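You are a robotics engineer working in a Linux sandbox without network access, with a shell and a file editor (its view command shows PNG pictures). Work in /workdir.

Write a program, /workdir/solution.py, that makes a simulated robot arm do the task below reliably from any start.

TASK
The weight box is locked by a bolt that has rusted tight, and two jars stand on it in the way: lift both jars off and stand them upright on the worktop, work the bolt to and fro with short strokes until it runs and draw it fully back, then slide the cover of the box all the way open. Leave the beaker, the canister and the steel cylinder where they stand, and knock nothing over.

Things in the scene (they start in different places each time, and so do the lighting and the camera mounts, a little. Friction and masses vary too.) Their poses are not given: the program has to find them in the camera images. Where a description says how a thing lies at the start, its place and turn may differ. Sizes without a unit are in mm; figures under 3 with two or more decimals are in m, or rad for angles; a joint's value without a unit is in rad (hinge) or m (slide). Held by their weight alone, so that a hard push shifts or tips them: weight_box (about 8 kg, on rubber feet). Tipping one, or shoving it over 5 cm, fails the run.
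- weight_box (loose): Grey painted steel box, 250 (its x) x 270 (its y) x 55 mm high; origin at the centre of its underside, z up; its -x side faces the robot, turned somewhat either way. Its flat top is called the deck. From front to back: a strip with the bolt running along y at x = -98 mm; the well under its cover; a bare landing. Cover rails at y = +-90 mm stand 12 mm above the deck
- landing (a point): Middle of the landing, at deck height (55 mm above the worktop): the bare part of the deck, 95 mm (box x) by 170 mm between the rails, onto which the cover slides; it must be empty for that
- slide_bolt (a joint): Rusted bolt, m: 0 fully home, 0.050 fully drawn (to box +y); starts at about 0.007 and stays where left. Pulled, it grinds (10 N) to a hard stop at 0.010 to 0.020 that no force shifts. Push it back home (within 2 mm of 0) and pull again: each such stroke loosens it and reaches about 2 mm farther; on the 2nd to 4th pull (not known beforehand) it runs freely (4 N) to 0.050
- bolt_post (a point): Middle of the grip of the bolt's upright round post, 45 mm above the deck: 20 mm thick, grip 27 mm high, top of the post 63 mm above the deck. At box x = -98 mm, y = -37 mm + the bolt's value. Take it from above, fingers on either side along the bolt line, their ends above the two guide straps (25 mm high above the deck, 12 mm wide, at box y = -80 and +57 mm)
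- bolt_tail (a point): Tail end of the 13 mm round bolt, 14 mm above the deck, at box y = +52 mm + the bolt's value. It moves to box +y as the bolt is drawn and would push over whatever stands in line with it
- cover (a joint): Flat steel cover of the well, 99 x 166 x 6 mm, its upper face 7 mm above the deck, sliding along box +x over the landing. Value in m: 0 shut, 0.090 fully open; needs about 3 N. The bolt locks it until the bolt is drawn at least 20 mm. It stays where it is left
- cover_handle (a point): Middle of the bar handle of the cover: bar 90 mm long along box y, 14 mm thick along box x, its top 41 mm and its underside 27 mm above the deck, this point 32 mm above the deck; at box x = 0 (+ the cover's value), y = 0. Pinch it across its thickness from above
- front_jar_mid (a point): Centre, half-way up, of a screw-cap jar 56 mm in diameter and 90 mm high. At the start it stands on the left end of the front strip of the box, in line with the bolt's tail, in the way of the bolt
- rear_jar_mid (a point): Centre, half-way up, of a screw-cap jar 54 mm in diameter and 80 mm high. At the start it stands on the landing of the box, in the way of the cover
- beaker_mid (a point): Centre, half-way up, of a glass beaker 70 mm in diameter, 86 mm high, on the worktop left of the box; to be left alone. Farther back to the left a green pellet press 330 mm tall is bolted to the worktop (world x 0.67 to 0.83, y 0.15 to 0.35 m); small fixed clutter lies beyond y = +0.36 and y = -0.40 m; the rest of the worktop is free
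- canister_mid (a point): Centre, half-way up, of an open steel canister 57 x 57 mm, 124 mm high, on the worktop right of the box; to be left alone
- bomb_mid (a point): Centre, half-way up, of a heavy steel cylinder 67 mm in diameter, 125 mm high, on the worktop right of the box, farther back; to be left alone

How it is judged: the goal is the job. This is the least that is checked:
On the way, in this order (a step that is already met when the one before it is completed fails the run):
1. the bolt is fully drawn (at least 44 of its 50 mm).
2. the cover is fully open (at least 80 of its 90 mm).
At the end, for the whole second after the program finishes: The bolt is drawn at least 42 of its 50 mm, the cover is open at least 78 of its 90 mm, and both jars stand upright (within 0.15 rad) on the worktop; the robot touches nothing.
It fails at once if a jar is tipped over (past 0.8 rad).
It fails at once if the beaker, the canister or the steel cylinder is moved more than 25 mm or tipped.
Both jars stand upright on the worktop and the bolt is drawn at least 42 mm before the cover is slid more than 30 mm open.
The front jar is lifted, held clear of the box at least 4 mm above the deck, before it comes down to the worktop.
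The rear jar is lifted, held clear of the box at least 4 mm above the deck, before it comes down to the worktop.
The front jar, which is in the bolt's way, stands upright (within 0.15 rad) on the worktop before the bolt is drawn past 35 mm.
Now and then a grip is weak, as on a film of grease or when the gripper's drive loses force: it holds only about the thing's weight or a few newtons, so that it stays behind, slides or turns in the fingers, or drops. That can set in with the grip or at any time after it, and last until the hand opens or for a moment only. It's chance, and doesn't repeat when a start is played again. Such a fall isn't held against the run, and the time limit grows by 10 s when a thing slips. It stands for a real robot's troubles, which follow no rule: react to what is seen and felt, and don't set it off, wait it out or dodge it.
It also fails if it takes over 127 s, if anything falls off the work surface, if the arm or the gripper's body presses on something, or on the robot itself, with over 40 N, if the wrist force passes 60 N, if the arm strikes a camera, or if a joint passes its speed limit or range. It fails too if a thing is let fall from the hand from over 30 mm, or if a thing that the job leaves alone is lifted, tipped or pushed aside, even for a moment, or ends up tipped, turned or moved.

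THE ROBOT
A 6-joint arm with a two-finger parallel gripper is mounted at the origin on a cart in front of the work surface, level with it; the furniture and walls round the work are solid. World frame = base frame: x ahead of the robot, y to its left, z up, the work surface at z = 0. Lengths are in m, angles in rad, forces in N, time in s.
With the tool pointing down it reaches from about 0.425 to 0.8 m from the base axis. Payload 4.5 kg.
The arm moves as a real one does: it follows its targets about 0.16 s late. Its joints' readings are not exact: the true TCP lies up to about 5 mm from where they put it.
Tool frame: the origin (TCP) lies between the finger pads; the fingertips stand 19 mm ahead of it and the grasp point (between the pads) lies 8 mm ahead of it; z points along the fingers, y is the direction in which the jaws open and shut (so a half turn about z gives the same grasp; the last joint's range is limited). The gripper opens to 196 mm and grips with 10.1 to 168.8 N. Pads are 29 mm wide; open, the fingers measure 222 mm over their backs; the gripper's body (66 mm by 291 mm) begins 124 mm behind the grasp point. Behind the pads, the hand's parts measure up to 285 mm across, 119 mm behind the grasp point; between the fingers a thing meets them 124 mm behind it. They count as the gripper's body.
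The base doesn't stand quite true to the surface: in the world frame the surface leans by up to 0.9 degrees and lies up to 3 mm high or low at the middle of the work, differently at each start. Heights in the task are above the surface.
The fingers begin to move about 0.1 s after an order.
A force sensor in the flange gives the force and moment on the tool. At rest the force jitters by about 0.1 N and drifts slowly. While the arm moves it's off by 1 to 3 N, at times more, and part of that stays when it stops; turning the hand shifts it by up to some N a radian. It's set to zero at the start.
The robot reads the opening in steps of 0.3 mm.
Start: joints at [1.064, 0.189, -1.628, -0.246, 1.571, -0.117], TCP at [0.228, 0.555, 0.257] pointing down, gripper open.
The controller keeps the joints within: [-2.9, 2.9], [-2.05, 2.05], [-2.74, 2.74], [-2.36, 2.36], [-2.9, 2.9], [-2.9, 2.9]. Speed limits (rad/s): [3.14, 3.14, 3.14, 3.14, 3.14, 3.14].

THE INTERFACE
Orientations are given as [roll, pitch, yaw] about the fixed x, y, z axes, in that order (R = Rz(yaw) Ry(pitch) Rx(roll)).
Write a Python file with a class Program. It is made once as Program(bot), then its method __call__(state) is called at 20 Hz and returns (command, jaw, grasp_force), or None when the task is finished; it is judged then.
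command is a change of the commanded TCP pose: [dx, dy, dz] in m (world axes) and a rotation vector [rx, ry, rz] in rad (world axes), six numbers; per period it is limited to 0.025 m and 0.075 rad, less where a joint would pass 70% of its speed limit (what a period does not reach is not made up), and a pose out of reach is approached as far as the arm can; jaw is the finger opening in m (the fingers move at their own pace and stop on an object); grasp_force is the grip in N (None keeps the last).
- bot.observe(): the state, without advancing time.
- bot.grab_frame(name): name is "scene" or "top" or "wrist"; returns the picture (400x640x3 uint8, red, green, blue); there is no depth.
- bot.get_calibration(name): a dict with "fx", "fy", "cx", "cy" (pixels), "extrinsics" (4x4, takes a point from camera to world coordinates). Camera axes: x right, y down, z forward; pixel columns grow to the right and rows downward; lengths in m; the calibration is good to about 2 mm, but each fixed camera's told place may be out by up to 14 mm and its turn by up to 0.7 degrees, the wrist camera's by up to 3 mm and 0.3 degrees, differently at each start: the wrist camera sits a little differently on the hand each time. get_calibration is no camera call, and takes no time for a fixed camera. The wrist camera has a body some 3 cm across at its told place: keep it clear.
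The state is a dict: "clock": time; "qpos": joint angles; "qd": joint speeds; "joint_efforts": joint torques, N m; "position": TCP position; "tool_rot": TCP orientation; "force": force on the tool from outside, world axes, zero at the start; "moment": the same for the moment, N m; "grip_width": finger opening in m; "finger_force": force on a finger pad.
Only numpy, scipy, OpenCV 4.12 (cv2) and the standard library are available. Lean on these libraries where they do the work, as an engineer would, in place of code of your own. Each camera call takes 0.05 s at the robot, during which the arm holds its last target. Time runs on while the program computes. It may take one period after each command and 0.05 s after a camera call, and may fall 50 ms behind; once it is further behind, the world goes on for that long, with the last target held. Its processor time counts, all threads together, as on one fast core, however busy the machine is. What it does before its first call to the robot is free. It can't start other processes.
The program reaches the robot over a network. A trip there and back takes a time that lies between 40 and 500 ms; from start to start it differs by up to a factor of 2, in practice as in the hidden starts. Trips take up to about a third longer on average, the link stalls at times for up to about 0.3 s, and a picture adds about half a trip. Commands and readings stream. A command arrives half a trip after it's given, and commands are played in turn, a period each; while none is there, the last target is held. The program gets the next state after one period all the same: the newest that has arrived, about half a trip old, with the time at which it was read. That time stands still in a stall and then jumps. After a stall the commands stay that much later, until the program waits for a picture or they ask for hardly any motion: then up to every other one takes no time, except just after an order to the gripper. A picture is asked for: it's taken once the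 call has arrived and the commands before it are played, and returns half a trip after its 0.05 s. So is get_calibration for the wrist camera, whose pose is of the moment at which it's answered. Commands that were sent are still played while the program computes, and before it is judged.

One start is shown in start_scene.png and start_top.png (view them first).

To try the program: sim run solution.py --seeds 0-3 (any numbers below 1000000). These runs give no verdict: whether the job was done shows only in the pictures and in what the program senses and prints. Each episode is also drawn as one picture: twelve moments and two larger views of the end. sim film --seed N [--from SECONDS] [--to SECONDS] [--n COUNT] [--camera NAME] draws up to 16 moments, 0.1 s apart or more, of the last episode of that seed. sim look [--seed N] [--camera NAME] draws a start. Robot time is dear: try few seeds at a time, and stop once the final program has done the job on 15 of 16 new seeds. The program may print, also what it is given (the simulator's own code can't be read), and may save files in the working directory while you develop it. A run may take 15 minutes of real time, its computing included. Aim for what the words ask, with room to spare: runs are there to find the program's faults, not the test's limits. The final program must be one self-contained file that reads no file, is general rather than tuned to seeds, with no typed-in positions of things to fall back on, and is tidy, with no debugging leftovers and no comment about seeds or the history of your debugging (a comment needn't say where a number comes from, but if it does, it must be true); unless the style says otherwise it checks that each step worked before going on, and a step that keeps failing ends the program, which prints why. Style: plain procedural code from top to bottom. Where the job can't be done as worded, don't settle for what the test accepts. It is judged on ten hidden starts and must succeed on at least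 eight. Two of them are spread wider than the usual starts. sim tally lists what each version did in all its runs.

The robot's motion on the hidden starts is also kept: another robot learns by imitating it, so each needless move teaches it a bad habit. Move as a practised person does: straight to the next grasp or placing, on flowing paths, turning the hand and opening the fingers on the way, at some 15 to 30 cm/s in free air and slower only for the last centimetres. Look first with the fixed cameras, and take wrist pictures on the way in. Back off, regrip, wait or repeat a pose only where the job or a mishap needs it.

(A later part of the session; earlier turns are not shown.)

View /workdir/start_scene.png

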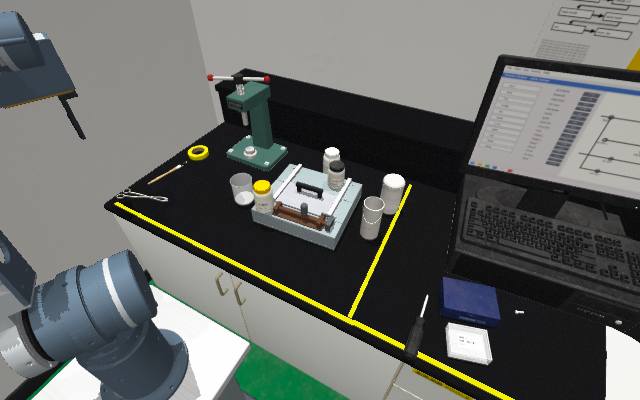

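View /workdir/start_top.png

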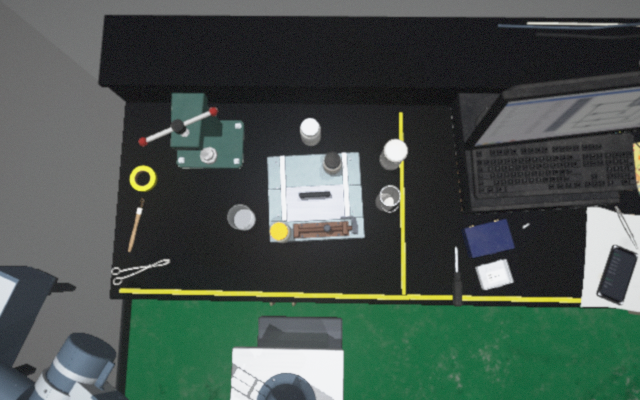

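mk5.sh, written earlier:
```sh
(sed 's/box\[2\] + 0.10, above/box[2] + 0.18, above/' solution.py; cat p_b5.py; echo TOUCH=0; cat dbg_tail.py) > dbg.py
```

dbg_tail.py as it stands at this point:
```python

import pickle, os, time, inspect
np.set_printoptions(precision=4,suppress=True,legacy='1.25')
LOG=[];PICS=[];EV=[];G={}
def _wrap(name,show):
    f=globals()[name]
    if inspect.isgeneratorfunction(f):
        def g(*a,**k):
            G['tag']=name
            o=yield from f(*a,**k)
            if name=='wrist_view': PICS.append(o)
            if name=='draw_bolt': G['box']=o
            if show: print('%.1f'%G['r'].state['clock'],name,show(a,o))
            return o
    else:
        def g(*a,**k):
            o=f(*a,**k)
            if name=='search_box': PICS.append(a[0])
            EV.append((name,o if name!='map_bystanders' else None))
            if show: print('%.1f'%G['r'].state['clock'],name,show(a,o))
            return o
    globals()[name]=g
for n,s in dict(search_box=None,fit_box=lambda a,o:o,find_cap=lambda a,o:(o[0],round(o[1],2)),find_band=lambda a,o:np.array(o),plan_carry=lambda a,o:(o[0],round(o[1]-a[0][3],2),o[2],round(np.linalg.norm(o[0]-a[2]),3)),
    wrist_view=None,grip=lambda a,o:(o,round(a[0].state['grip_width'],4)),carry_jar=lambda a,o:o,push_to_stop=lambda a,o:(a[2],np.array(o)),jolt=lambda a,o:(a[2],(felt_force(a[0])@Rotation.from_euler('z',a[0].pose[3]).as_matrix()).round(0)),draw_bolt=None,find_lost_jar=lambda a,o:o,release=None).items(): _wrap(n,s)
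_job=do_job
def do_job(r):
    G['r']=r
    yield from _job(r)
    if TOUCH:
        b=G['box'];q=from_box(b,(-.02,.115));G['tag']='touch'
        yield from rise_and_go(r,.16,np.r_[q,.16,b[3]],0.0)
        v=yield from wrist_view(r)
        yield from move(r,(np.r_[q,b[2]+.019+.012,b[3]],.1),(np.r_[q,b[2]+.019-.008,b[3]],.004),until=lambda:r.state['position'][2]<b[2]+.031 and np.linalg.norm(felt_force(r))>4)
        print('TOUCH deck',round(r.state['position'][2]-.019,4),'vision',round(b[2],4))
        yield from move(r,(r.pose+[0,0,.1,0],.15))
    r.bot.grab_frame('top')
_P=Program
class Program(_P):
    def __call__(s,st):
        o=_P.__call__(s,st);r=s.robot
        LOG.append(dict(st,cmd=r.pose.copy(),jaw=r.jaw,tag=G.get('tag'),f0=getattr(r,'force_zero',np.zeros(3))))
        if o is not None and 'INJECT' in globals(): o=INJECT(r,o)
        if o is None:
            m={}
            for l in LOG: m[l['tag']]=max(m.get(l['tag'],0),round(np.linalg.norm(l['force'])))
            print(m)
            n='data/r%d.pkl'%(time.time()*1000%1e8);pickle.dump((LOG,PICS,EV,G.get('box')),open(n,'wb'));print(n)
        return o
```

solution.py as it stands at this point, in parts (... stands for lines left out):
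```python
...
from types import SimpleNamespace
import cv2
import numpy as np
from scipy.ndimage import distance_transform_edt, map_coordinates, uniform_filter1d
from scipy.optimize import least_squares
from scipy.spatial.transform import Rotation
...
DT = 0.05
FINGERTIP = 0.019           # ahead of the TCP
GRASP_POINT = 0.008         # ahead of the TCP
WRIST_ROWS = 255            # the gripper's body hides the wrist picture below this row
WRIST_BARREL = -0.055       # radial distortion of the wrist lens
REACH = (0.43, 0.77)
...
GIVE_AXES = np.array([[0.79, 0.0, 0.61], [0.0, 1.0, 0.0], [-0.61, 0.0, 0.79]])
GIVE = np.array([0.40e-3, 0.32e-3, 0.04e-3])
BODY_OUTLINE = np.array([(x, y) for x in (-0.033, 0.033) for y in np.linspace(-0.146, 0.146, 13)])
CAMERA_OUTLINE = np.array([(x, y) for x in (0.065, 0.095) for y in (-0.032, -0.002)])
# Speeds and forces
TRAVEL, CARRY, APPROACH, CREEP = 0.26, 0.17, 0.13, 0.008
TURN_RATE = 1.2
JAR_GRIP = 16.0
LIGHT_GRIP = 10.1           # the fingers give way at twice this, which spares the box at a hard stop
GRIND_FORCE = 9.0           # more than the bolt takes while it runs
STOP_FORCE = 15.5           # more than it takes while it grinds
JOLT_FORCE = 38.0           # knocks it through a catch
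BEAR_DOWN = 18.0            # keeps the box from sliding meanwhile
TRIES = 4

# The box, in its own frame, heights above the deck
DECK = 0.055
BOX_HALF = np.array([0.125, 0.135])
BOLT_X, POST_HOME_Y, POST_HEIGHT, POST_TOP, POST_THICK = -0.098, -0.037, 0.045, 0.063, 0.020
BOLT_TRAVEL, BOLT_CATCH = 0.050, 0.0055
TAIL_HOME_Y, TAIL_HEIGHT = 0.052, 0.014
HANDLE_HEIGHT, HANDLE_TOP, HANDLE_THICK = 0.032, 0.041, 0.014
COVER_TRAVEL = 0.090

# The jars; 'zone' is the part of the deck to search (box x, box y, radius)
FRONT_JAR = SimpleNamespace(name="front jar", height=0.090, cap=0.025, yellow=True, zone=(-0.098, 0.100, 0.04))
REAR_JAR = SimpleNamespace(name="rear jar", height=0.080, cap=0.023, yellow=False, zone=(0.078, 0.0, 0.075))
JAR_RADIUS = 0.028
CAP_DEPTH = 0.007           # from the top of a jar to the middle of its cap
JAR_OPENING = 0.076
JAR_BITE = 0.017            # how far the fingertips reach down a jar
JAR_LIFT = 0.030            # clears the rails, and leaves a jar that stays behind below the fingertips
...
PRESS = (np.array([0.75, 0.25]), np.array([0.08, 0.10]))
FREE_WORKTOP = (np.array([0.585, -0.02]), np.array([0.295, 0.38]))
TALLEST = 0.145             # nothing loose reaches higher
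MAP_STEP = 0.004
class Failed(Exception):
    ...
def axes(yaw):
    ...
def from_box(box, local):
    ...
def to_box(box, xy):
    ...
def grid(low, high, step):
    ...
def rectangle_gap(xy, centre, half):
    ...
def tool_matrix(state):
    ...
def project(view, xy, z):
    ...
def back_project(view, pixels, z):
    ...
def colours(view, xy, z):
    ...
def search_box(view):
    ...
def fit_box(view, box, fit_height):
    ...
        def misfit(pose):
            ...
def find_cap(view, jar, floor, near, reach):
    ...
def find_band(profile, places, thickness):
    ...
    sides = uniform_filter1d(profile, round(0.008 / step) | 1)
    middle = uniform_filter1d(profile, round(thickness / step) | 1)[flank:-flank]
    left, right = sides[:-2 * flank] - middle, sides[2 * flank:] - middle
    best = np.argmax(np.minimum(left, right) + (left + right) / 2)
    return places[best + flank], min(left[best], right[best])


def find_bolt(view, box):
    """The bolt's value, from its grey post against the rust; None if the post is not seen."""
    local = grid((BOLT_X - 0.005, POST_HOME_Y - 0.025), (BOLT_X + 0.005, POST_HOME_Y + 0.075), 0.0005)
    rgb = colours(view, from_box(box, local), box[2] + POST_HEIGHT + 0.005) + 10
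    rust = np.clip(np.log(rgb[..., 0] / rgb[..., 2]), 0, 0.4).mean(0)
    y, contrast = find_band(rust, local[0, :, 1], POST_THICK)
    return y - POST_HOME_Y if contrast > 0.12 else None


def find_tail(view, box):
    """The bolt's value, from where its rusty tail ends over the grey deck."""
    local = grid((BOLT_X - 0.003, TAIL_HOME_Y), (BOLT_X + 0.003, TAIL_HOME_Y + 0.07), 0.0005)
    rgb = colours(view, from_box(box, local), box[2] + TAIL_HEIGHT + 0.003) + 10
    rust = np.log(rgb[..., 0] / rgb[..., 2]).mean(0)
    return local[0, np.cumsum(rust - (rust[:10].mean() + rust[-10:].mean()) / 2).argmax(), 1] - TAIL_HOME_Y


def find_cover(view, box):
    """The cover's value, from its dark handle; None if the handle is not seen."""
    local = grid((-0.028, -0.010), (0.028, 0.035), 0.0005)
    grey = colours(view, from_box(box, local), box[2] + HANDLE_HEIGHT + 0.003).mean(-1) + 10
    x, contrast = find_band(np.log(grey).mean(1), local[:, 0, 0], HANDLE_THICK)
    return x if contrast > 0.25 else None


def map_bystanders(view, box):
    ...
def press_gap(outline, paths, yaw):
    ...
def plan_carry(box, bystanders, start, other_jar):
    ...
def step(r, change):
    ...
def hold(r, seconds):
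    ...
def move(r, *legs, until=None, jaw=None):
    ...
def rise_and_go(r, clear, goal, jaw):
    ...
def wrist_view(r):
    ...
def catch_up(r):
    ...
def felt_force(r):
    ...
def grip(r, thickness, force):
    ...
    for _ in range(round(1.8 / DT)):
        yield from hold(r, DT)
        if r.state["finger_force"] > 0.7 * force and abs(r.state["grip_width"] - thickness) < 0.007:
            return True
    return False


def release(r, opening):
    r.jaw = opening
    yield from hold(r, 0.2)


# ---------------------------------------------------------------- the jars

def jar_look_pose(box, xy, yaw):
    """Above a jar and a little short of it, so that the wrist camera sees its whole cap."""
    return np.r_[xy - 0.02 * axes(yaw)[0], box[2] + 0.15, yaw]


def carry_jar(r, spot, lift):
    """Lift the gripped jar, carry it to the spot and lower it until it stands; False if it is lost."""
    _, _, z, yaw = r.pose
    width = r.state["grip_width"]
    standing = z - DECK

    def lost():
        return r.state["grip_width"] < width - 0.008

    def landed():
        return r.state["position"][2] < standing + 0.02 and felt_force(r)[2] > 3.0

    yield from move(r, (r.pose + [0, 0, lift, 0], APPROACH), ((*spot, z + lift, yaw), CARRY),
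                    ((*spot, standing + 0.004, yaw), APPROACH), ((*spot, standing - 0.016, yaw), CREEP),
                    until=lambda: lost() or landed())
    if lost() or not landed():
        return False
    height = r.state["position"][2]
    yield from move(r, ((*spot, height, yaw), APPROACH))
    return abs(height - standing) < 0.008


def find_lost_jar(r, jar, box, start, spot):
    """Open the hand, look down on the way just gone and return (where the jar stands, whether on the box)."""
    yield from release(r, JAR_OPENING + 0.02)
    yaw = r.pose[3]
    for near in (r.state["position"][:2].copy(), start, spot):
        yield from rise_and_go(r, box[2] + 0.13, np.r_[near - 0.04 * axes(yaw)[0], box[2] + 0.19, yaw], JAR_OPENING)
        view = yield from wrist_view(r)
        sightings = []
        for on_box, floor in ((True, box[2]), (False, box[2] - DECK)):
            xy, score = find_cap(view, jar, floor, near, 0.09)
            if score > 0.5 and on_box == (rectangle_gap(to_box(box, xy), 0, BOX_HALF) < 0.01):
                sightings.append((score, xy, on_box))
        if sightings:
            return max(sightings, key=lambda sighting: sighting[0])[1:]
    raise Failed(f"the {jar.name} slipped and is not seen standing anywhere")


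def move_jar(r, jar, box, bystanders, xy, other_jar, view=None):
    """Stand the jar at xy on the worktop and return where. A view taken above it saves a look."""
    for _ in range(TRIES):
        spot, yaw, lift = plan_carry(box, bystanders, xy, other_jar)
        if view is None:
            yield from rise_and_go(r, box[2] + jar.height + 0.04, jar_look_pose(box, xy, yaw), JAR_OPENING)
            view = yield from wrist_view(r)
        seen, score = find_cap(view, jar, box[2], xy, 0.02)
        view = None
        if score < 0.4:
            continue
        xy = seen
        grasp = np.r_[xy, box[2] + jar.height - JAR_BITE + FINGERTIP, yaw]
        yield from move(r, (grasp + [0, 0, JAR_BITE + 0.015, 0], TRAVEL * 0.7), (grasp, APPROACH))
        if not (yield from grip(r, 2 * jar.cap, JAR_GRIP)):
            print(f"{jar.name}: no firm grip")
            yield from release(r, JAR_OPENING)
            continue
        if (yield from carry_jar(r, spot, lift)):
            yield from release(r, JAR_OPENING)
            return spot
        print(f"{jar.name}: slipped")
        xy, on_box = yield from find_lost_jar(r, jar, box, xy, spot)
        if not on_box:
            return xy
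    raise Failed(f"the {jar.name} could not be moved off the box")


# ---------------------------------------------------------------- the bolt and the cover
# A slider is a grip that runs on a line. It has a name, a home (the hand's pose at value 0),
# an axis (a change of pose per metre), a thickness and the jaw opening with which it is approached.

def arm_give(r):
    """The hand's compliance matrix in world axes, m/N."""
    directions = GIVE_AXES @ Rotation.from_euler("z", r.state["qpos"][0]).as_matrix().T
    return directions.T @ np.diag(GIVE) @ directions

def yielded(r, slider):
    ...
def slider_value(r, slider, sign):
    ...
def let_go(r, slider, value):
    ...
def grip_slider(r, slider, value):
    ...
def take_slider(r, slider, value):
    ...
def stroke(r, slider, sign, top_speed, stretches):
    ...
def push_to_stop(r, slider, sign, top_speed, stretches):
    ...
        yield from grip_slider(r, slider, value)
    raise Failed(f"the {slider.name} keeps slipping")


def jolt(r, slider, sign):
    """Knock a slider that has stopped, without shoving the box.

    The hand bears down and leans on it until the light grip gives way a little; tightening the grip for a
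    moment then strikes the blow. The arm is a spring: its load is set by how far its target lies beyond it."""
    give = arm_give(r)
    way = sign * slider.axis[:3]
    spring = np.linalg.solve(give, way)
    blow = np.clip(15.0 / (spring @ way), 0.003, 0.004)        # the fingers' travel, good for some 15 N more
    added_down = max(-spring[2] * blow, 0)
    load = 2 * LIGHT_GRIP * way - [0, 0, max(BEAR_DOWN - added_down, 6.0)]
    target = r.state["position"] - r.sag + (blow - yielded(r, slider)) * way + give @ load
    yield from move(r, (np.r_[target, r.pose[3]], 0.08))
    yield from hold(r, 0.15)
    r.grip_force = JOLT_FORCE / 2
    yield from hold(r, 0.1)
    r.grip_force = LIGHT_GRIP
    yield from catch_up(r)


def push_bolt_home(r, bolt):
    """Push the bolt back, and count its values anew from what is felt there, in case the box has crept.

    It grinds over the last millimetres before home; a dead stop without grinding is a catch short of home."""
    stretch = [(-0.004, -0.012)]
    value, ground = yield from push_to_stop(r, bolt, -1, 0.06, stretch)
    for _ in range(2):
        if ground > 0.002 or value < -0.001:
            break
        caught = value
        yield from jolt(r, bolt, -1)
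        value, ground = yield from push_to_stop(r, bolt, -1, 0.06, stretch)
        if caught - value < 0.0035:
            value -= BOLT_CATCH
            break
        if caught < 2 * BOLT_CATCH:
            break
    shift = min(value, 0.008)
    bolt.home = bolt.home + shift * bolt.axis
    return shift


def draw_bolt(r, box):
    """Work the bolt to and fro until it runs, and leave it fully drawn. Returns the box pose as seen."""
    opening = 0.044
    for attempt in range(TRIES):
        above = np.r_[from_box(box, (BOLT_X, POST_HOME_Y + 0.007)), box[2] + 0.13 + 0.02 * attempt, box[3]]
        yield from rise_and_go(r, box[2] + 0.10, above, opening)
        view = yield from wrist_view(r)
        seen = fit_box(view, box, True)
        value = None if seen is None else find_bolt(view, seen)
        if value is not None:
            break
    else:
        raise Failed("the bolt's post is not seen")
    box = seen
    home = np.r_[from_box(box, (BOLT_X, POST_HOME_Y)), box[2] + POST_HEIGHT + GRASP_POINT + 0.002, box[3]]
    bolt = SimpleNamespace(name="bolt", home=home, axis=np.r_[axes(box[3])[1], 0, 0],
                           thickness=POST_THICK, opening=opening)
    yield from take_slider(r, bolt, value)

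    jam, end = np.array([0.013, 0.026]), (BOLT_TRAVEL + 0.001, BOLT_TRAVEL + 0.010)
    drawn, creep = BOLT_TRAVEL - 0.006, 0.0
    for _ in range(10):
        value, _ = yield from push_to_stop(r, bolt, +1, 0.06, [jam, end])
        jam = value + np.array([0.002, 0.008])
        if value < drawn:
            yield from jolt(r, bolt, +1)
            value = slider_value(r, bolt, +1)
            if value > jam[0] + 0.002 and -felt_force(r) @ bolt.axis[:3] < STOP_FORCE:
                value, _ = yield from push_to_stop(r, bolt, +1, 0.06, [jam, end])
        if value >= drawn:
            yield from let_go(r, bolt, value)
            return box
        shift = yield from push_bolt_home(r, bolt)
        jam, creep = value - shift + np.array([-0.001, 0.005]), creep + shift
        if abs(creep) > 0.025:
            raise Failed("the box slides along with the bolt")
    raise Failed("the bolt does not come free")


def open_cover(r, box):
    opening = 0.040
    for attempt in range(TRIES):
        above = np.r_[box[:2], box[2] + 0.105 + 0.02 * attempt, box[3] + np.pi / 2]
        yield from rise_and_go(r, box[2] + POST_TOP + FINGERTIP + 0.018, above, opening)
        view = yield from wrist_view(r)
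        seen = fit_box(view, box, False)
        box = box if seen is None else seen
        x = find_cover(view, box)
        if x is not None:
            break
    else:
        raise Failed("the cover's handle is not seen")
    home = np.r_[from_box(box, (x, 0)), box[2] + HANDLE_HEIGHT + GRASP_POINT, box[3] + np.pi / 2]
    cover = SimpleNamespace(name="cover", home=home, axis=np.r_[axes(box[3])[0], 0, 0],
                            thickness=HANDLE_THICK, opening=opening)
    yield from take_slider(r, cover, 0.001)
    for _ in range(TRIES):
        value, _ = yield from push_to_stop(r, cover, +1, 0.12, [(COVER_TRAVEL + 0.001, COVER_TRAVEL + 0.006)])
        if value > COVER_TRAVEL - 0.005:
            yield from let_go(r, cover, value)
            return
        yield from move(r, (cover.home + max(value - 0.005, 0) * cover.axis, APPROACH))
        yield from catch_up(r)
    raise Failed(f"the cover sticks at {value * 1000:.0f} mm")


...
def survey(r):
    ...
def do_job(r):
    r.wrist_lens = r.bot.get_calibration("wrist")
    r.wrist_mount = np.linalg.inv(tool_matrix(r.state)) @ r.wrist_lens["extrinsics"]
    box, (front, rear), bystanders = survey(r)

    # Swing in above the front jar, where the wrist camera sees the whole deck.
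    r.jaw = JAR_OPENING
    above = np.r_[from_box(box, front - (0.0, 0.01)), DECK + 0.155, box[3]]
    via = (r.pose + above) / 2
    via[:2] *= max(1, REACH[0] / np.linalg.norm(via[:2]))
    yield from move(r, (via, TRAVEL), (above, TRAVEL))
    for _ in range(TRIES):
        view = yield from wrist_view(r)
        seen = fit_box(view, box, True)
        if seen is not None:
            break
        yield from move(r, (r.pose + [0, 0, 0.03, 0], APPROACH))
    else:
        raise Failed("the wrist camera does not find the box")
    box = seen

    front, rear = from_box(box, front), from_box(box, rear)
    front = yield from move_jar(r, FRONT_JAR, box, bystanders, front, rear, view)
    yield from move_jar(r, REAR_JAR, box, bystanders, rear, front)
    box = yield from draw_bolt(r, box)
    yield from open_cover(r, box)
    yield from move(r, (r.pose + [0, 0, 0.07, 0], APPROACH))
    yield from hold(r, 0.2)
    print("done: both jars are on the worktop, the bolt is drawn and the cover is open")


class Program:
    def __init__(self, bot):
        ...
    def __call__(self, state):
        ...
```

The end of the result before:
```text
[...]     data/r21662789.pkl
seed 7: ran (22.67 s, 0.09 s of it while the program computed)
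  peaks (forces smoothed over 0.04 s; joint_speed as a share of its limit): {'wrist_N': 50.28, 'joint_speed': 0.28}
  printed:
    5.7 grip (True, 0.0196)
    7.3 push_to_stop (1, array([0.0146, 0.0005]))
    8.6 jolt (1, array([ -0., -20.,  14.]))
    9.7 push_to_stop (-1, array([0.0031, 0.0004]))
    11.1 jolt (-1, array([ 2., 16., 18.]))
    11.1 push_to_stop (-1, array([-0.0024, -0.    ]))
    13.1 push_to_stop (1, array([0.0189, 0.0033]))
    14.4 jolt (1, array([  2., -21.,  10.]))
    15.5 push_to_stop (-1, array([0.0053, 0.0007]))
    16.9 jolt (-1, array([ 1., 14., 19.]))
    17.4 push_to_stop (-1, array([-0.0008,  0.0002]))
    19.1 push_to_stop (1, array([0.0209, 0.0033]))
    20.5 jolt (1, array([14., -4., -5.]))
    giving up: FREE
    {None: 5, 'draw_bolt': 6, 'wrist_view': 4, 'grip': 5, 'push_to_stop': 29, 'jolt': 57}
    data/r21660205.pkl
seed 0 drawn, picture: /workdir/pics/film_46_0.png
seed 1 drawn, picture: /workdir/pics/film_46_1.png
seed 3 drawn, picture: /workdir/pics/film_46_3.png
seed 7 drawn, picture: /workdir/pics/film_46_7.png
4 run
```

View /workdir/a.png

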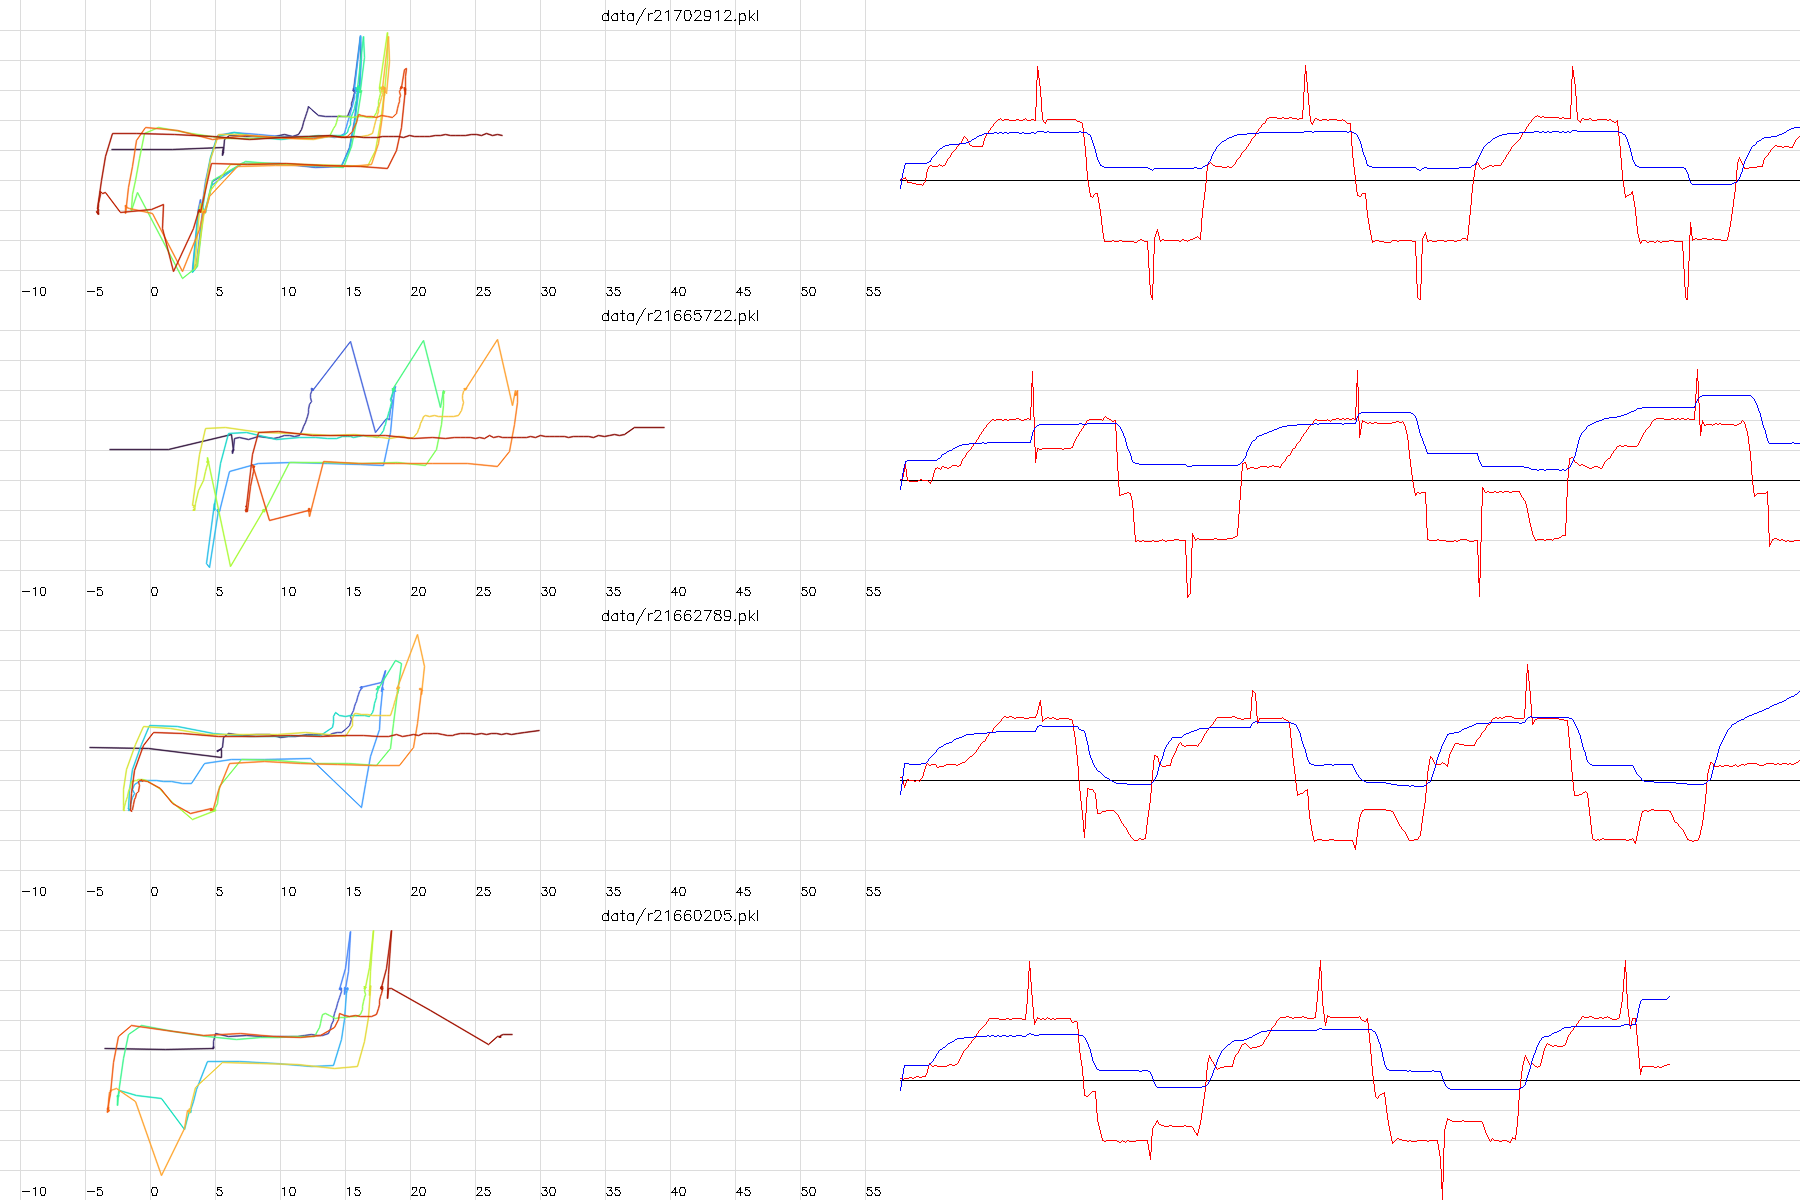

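```bash
cd /workdir; python3 - <<'E'
s=open('solution.py').read()
def rep(a,b):
    global s
    assert s.count(a)==1,a
    s=s.replace(a,b)
rep("JOLT_FORCE = 38.0 ","JOLT_FORCE = 43.0 ")
rep("max(BEAR_DOWN - added_down, 6.0)]","max(BEAR_DOWN - 2 * added_down, 0)]")
rep('''    yield from hold(r, 0.15)
    r.grip_force = JOLT_FORCE / 2
    yield from hold(r, 0.1)
    r.grip_force = LIGHT_GRIP
''','''    for _ in range(2):
        yield from hold(r, 0.15)
        r.grip_force = JOLT_FORCE / 2
        yield from hold(r, 0.1)
        r.grip_force = LIGHT_GRIP
''')
open('solution.py','w').write(s)
E
sh mk5.sh; sim run dbg.py --seeds 0,1,7,9 | grep -v 'fit_box\|find_' | tee o.txt; TS=50 python3 st.py $(grep -o 'data/r.*pkl' o.txt)
```

View /workdir/a.png

```text
seed 0: ran (20.55 s, 0.07 s of it while the program computed)
  peaks (forces smoothed over 0.04 s; joint_speed as a share of its limit): {'wrist_N': 42.08, 'joint_speed': 0.28}
  printed:
    5.7 grip (True, 0.0196)
    7.4 push_to_stop (1, array([0.0156, 0.0038]))
    8.9 jolt (1, array([ -2., -21.,  16.]))
    10.2 push_to_stop (-1, array([-0.0011,  0.0046]))
    12.0 push_to_stop (1, array([0.0187, 0.0033]))
    13.5 jolt (1, array([ -0., -21.,  13.]))
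    14.8 push_to_stop (-1, array([-0.0001,  0.0042]))
    16.6 push_to_stop (1, array([0.0208, 0.0033]))
    18.1 jolt (1, array([ 7., -5.,  5.]))
    giving up: FREE
    {None: 5, 'draw_bolt': 9, 'wrist_view': 11, 'grip': 10, 'push_to_stop': 30, 'jolt': 55}
    data/r21785743.pkl
seed 1: ran (23.43 s, 0.07 s of it while the program computed)
  peaks (forces smoothed over 0.04 s; joint_speed as a share of its limit): {'wrist_N': 52.26, 'joint_speed': 0.28}
  printed:
    6.3 grip (True, 0.0196)
    7.8 push_to_stop (1, array([0.0124, 0.0004]))
    9.4 jolt (1, array([  3., -12.,  16.]))
    10.0 push_to_stop (1, array([0.0185, 0.0003]))
    11.1 push_to_stop (-1, array([0.0048, 0.0003]))
    12.7 jolt (-1, array([ 2., 20.,  9.]))
    12.8 push_to_stop (-1, array([ 0.0018, -0.    ]))
    14.4 push_to_stop (1, array([0.0194, 0.0005]))
    16.0 jolt (1, array([  1., -16.,  16.]))
    17.3 push_to_stop (-1, array([0.0035, 0.0053]))
    19.4 push_to_stop (1, array([0.0212, 0.0033]))
    21.1 jolt (1, array([-2., -7., 19.]))
    giving up: FREE
    {None: 6, 'draw_bolt': 6, 'wrist_view': 6, 'grip': 8, 'push_to_stop': 29, 'jolt': 61}
    data/r21785967.pkl
seed 7: ran (20.72 s, 0.09 s of it while the program computed)
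  peaks (forces smoothed over 0.04 s; joint_speed as a share of its limit): {'wrist_N': 51.32, 'joint_speed': 0.28}
  printed:
    5.7 grip (True, 0.0196)
    7.3 push_to_stop (1, array([0.0146, 0.0005]))
    8.9 jolt (1, array([ -3., -21.,  10.]))
    10.5 push_to_stop (-1, array([-0.0021,  0.0045]))
    12.2 push_to_stop (1, array([0.0187, 0.0034]))
    13.8 jolt (1, array([ -1., -21.,   7.]))
    15.3 push_to_stop (-1, array([-0.0001,  0.0047]))
    16.9 push_to_stop (1, array([0.0207, 0.0033]))
    18.5 jolt (1, array([11., -4., -8.]))
    giving up: FREE
    {None: 5, 'draw_bolt': 6, 'wrist_view': 4, 'grip': 5, 'push_to_stop': 29, 'jolt': 61}
    data/r21785114.pkl
seed 9: ran (16.09 s, 0.07 s of it while the program computed)
  peaks (forces smoothed over 0.04 s; joint_speed as a share of its limit): {'wrist_N': 36.09, 'joint_speed': 0.28}
  printed:
    5.4 grip (True, 0.0196)
    7.9 push_to_stop (1, array([0.0203, 0.0005]))
    9.3 jolt (1, array([  1., -21.,  16.]))
    10.5 push_to_stop (-1, array([0.0011, 0.005 ]))
    12.4 push_to_stop (1, array([0.0209, 0.0034]))
    13.9 jolt (1, array([-4., -6., 23.]))
    giving up: FREE
    {None: 4, 'draw_bolt': 4, 'wrist_view': 5, 'grip': 3, 'push_to_stop': 30, 'jolt': 49}
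    data/r21775870.pkl
seed 0 drawn, picture: /workdir/pics/film_50_0.png
seed 1 drawn, picture: /workdir/pics/film_50_1.png
seed 7 drawn, picture: /workdir/pics/film_50_7.png
seed 9 drawn, picture: /workdir/pics/film_50_9.png
4 run
```

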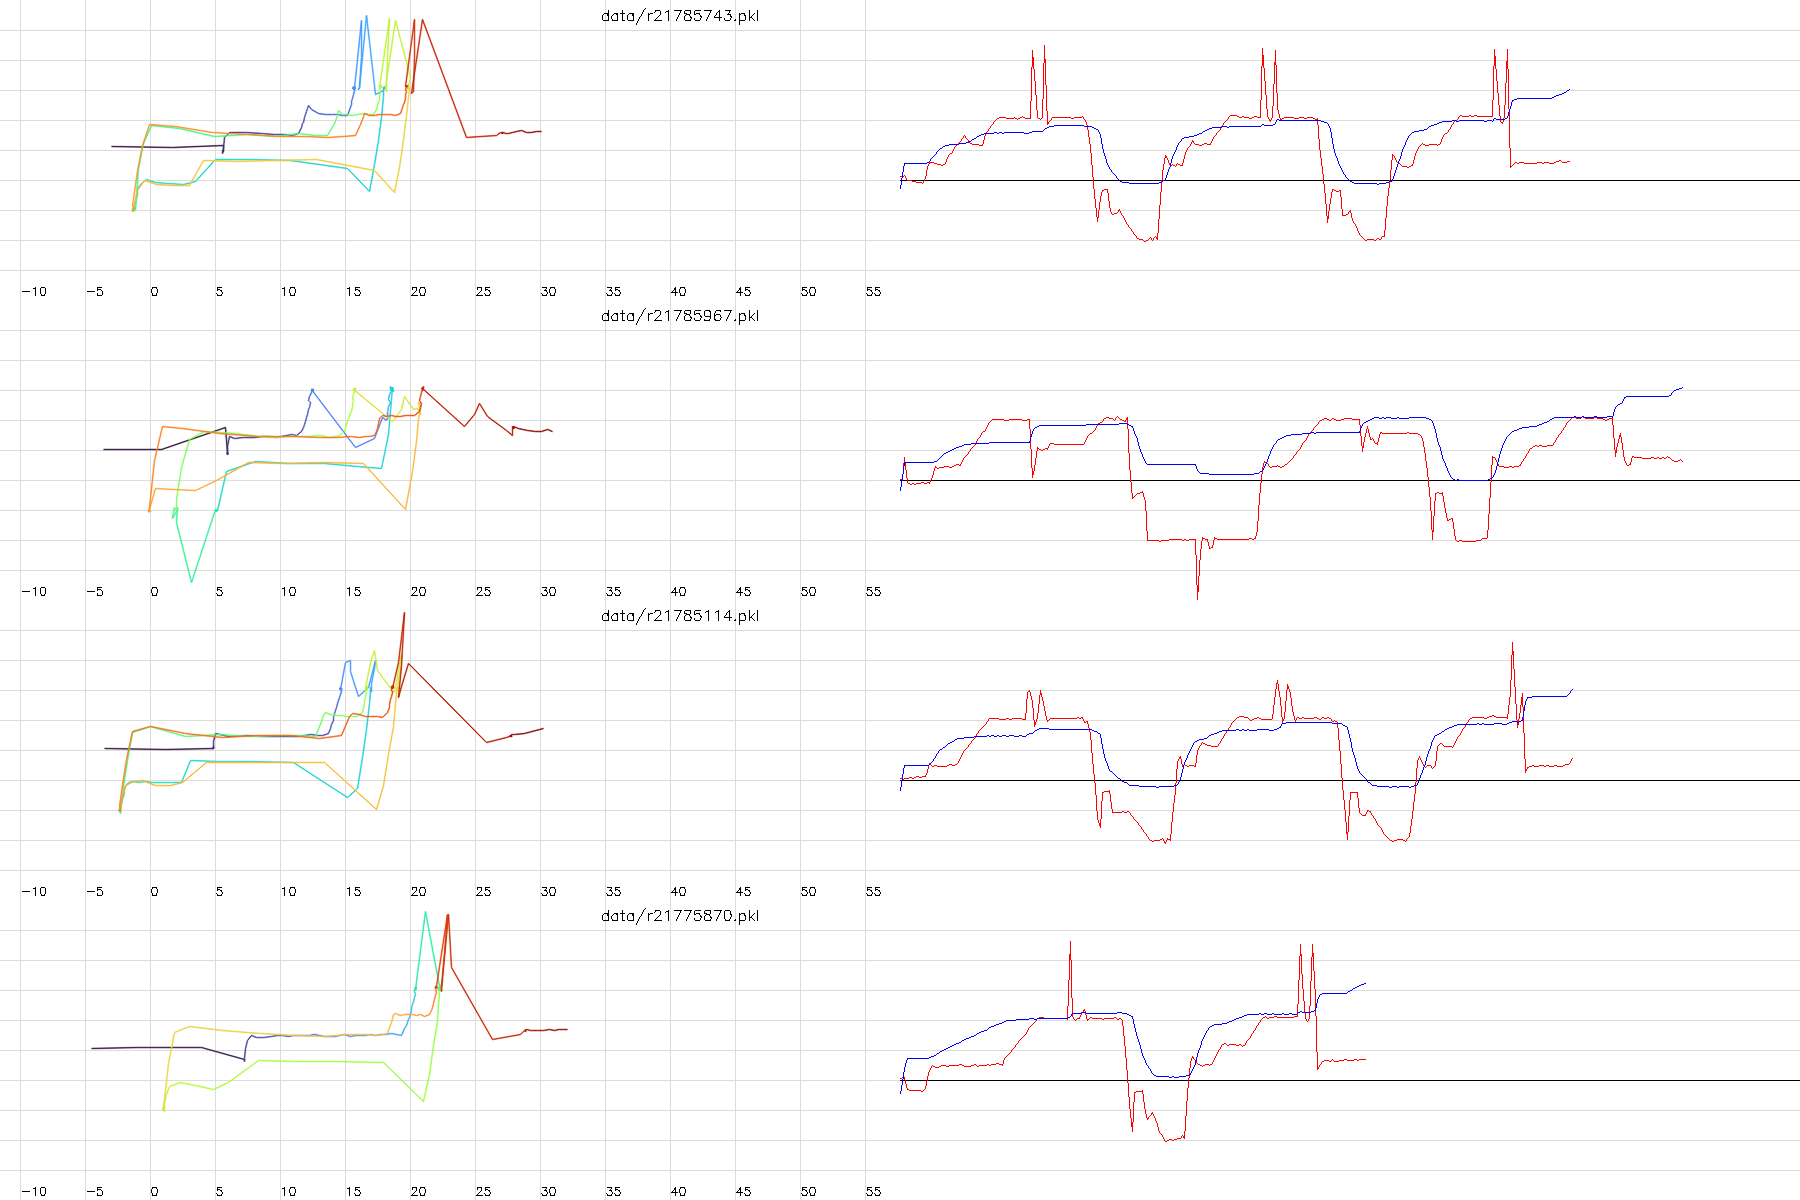

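```bash
cd /workdir; python3 - <<'E'
s=open('solution.py').read()
def rep(a,b):
    global s
    assert s.count(a)==1,a
    s=s.replace(a,b)
rep("r.grip_force = JOLT_FORCE / 2","r.grip_force = (JOLT_FORCE - 0.3 * min(added_down, 12)) / 2")
rep("    added_down = max(-spring[2] * blow, 0)\n","    added_down = max(-spring[2] * blow, 0)                      # leave room for this in the wrist's load\n")
rep("tightening the grip for a\n    moment then strikes the blow.","tightening the grip for a\n    moment, twice, then strikes it.")
a=s.index("    jam, end = np.array([0.013");b=s.index("        shift = yield from push_bolt_home")
s=s[:a]+'''    jam, creep = (0.013, 0.026), 0.0
    for _ in range(10):
        value = yield from pull_bolt(r, bolt, jam)
        if value >= BOLT_DRAWN:
            yield from let_go(r, bolt, value)
            return box
'''+s[b:]
rep("jam, creep = value - shift + np.array([-0.001, 0.005]), creep + shift","jam, creep = (value - shift - 0.001, value - shift + 0.005), creep + shift")
rep("def push_bolt_home(",'''def pull_bolt(r, bolt, jam):
    """Pull the bolt as far as it will go, a stop being expected in the stretch jam, and return its value."""
    for _ in range(3):
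        stop, _ = yield from push_to_stop(r, bolt, +1, 0.06, [jam, (BOLT_TRAVEL + 0.001, BOLT_TRAVEL + 0.010)])
        if stop >= BOLT_DRAWN:
            return stop
        yield from jolt(r, bolt, +1)
        value = slider_value(r, bolt, +1)
        if value < stop + 0.004 or -felt_force(r) @ bolt.axis[:3] > STOP_FORCE:
            break
        jam = (stop + 0.002, stop + 0.008)
    return value


def push_bolt_home(''')
rep("BOLT_TRAVEL, BOLT_CATCH = 0.050, 0.0055","BOLT_TRAVEL, BOLT_DRAWN, BOLT_CATCH = 0.050, 0.045, 0.0055")
a=s.index("def open_cover(");b=s.index("    home = np.r_[from_box(box, (x, 0))")
s=s[:a]+'''def look_at_cover(r, box):
    """Go above the cover's handle. Returns the box pose, the handle's box x and the bolt's value, as seen."""
    for attempt in range(TRIES):
        above = np.r_[box[:2], box[2] + 0.105 + 0.02 * attempt, box[3] + np.pi / 2]
        yield from rise_and_go(r, box[2] + POST_TOP + FINGERTIP + 0.018, above, HANDLE_OPENING)
        view = yield from wrist_view(r)
        seen = fit_box(view, box, False)
        x = None if seen is None else find_handle(view, seen)
        if x is not None:
            return seen, x, find_tail(view, seen)
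    raise Failed("the cover's handle is not seen")


def open_cover(r, box, x):
'''+s[b:]
rep("thickness=HANDLE_THICK, opening=opening","thickness=HANDLE_THICK, opening=HANDLE_OPENING")
rep("    opening = 0.044\n","")
rep("above, opening)","above, POST_OPENING)")
rep("thickness=POST_THICK, opening=opening","thickness=POST_THICK, opening=POST_OPENING")
rep("COVER_TRAVEL = 0.090\n","COVER_TRAVEL = 0.090\nPOST_OPENING, HANDLE_OPENING = 0.044, 0.040\n")
rep('''def find_cover(view, box):
    """The cover's value, from its dark handle; None if the handle is not seen."""''','''def find_handle(view, box):
    """The box x of the shut cover's dark handle; None if it is not seen."""''')
rep("def find_bolt(","def find_post(");rep("find_bolt(view","find_post(view")
rep('''    box = yield from draw_bolt(r, box)
    yield from open_cover(r, box)
''','''    for _ in range(2):
        box = yield from draw_bolt(r, box)
        box, handle_x, bolt_value = yield from look_at_cover(r, box)
        if bolt_value >= BOLT_DRAWN:
            break
    else:
        raise Failed(f"the bolt is seen drawn only {bolt_value * 1000:.0f} mm")
    yield from open_cover(r, box, handle_x)
''')
a=s.index("def carry_jar(");b=s.index("# ---------------------------------------------------------------- the bolt and the cover")
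s=s[:a]+'''def carry_jar(r, spot, lift):
    """Lift the gripped jar, carry it to the spot, lower it until it stands and let it go.

    True if it stayed in the fingers and met the worktop at the height at which an upright jar does."""
    _, _, z, yaw = r.pose
    width = r.state["grip_width"]
    standing = z - DECK

    def lost():
        return r.state["grip_width"] < width - 0.008

    def landed():
        return r.state["position"][2] < standing + 0.02 and felt_force(r)[2] > 3.0

    yield from move(r, (r.pose + [0, 0, lift, 0], APPROACH), ((*spot, z + lift, yaw), CARRY),
                    ((*spot, standing + 0.004, yaw), APPROACH), ((*spot, standing - 0.016, yaw), CREEP),
                    until=lambda: lost() or landed())
    r.jaw, r.let_go_at = JAR_OPENING, r.state["position"]
    if lost() or not landed():
        yield from hold(r, 0.3)
        return False
    yield from move(r, ((*spot, r.let_go_at[2], yaw), APPROACH))
    return abs(r.let_go_at[2] - standing) < 0.008


def find_lost_jar(r, jar, box, places):
    """Look down on these places in turn and return (where the jar stands, whether on the box)."""
    yaw = r.pose[3]
    for near in places:
        yield from rise_and_go(r, box[2] + 0.13, np.r_[near - 0.05 * axes(yaw)[0], box[2] + 0.17, yaw], JAR_OPENING)
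        view = yield from wrist_view(r)
        sightings = []
        for on_box, floor in ((True, box[2]), (False, box[2] - DECK)):
            xy, score = find_cap(view, jar, floor, near, 0.08)
            if score > 0.55 and on_box == (rectangle_gap(to_box(box, xy), 0, BOX_HALF) < 0.01):
                sightings.append((score, xy, on_box))
        if sightings:
            return max(sightings, key=lambda sighting: sighting[0])[1:]
    raise Failed(f"the {jar.name} slipped and is not seen standing anywhere")


def move_jar(r, jar, box, bystanders, xy, other_jar, view=None):
    """Stand the jar at xy on the worktop and return where. A view taken above it saves a look."""
    for _ in range(TRIES):
        spot, yaw, lift = plan_carry(box, bystanders, xy, other_jar)
        if view is None:
            short_of_jar = np.r_[xy - 0.02 * axes(yaw)[0], box[2] + 0.15, yaw]      # from here the whole cap shows
            yield from rise_and_go(r, box[2] + jar.height + 0.04, short_of_jar, JAR_OPENING)
            view = yield from wrist_view(r)
        seen, score = find_cap(view, jar, box[2], xy, 0.02)
        view = None
        if score < 0.4:
            continue
        xy = seen
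        grasp = np.r_[xy, box[2] + jar.height - JAR_BITE + FINGERTIP, yaw]
        yield from move(r, (grasp + [0, 0, JAR_BITE + 0.015, 0], TRAVEL * 0.7), (grasp, APPROACH))
        if not (yield from grip(r, 2 * jar.cap, JAR_GRIP)):
            print(f"{jar.name}: no firm grip")
            r.jaw = JAR_OPENING
            yield from hold(r, 0.3)
            continue
        if (yield from carry_jar(r, spot, lift)):
            return spot
        print(f"{jar.name}: slipped")
        xy, on_box = yield from find_lost_jar(r, jar, box, (r.let_go_at[:2], xy, spot))
        if not on_box:
            return xy
    raise Failed(f"the {jar.name} could not be moved off the box")


'''+s[b:]
rep('''def release(r, opening):
    r.jaw = opening
    yield from hold(r, 0.2)


''','')
open('solution.py','w').write(s)
d=open('dbg_tail.py').read()
d=d.replace(",release=None",",find_tail=lambda a,o:round(o,4),let_go=None").replace("carry_jar=lambda a,o:o","carry_jar=lambda a,o:(o,round(a[0].let_go_at[2],4))")
open('dbg_tail.py','w').write(d)
open('inj.py','w').write('''
_cj=carry_jar;N={'c':0,'t':0,'s':0,'k':0}
def carry_jar(r,spot,lift):
    N['c']+=1;N['t']=0
    ok=yield from _cj(r,spot,lift)
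    return ok and N['c']!=4
def INJECT(r,o):
    N['t']+=1
    if G.get('tag')=='carry_jar' and N['c']==1 and N['t']<9: return o[0],0.056,o[2]
    if G.get('tag')=='carry_jar' and N['c']==3 and 9<N['t']<14: return o[0],0.056,o[2]
    if G.get('tag')=='push_to_stop':
        k='k' if abs(r.state['grip_width']-.014)<.002 or N['k'] else 's'
        if r.jaw>0.03: N[k]=999
        N[k]+=1
        if 8<N[k]<999: return o[0],0.032,o[2]
    return o
''')
E
(cat solution.py; echo TOUCH=0; cat dbg_tail.py inj.py) > dbg.py; sim run dbg.py --seeds 10,11 | tee o.txt | grep -v '0.0 find_cap'
```

```text
seed 10: ran (33.6 s, 0.25 s of it while the program computed)
  peaks (forces smoothed over 0.04 s; joint_speed as a share of its limit): {'wrist_N': 17.27, 'joint_speed': 0.25}
  printed:
    0.0 fit_box [ 0.5406 -0.0897  0.055   0.1078]
    4.0 fit_box [ 0.5378 -0.0924  0.0542  0.1108]
    4.0 plan_carry (array([0.5713, 0.1132]), 0.0, 0.03, 0.184)
    4.0 find_cap (array([ 0.4283, -0.0068]), 0.96)
    5.4 grip (True, 0.0491)
    6.6 carry_jar (False, 0.1731)
    front jar: slipped
    8.0 find_cap (array([ 0.4274, -0.0055]), 0.95)
    8.0 find_cap (array([ 0.4224, -0.0045]), 0.66)
    8.0 find_lost_jar (array([ 0.4274, -0.0055]), True)
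    8.0 plan_carry (array([0.5774, 0.1145]), 0.0, 0.03, 0.192)
    9.3 find_cap (array([ 0.4294, -0.0045]), 0.97)
    10.6 grip (True, 0.0491)
    14.4 carry_jar (True, 0.0903)
    14.4 plan_carry (array([ 0.7392, -0.1558]), 0.0, 0.03, 0.177)
    16.4 find_cap (array([ 0.6082, -0.0348]), 0.91)
    17.8 grip (True, 0.0463)
    19.2 carry_jar (False, 0.1682)
    rear jar: slipped
    20.8 find_cap (array([ 0.6159, -0.0577]), 0.92)
    20.8 find_cap (array([ 0.6079, -0.0537]), 0.49)
    20.8 find_lost_jar (array([ 0.6159, -0.0577]), True)
    20.8 plan_carry (array([ 0.7359, -0.1577]), 0.0, 0.03, 0.156)
    22.0 find_cap (array([ 0.6159, -0.0577]), 0.9)
    23.4 grip (True, 0.0463)
    27.1 carry_jar (True, 0.0793)
    rear jar: slipped
    28.9 find_cap (array([ 0.7065, -0.1318]), 0.29)
    28.9 find_cap (array([ 0.7375, -0.1558]), 0.51)
    30.5 find_cap (array([ 0.5439, -0.1097]), 0.36)
    30.5 find_cap (array([ 0.6839, -0.1187]), 0.3)
    32.2 find_cap (array([ 0.7409, -0.1137]), 0.29)
    32.2 find_cap (array([ 0.7389, -0.1567]), 0.5)
    giving up: the rear jar slipped and is not seen standing anywhere
    {None: 3, 'wrist_view': 5, 'grip': 3, 'carry_jar': 18, 'find_lost_jar': 4}
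    data/r21913489.pkl
seed 11: ran (31.32 s, 0.15 s of it while the program computed)
  peaks (forces smoothed over 0.04 s; joint_speed as a share of its limit): {'wrist_N': 22.52, 'joint_speed': 0.27}
  printed:
    0.0 fit_box [ 0.5117 -0.0451  0.055  -0.5531]
    3.6 fit_box [ 0.5223 -0.0461  0.0518 -0.564 ]
    3.6 plan_carry (array([0.416 , 0.1388]), 0.0, 0.03, 0.089)
    3.6 find_cap (array([0.493 , 0.0988]), 0.97)
    5.0 grip (True, 0.0476)
    6.1 carry_jar (False, 0.1718)
    front jar: slipped
    7.3 find_cap (array([0.4917, 0.0985]), 0.96)
    7.3 find_cap (array([0.4907, 0.1015]), 0.72)
    7.3 find_lost_jar (array([0.4917, 0.0985]), True)
    7.3 plan_carry (array([0.4217, 0.1485]), 0.0, 0.03, 0.086)
    8.6 find_cap (array([0.4927, 0.0975]), 0.96)
    9.9 grip (True, 0.0476)
    12.9 carry_jar (True, 0.0894)
    12.9 plan_carry (array([ 0.6913, -0.1319]), 0.0, 0.03, 0.103)
    15.4 find_cap (array([ 0.6033, -0.0789]), 0.88)
    16.8 grip (True, 0.046)
    18.2 carry_jar (False, 0.1665)
    rear jar: slipped
    19.8 find_cap (array([ 0.6087, -0.0855]), 0.88)
    19.8 find_cap (array([ 0.6027, -0.0795]), 0.47)
    19.8 find_lost_jar (array([ 0.6087, -0.0855]), True)
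    19.8 plan_carry (array([ 0.6887, -0.1355]), 0.0, 0.03, 0.094)
    21.0 find_cap (array([ 0.6097, -0.0855]), 0.89)
    22.4 grip (True, 0.046)
    25.3 carry_jar (True, 0.0804)
    rear jar: slipped
    27.0 find_cap (array([ 0.7236, -0.1125]), 0.36)
    27.0 find_cap (array([ 0.6876, -0.1365]), 0.38)
    28.4 find_cap (array([ 0.6307, -0.1445]), 0.33)
    28.4 find_cap (array([ 0.6447, -0.1635]), 0.33)
    29.9 find_cap (array([ 0.7247, -0.1125]), 0.36)
    29.9 find_cap (array([ 0.6887, -0.1375]), 0.38)
    giving up: the rear jar slipped and is not seen standing anywhere
    {None: 4, 'wrist_view': 6, 'grip': 6, 'carry_jar': 25, 'find_lost_jar': 5}
    data/r21915139.pkl
seed 10 drawn, picture: /workdir/pics/film_52_10.png
seed 11 drawn, picture: /workdir/pics/film_52_11.png
2 run
```

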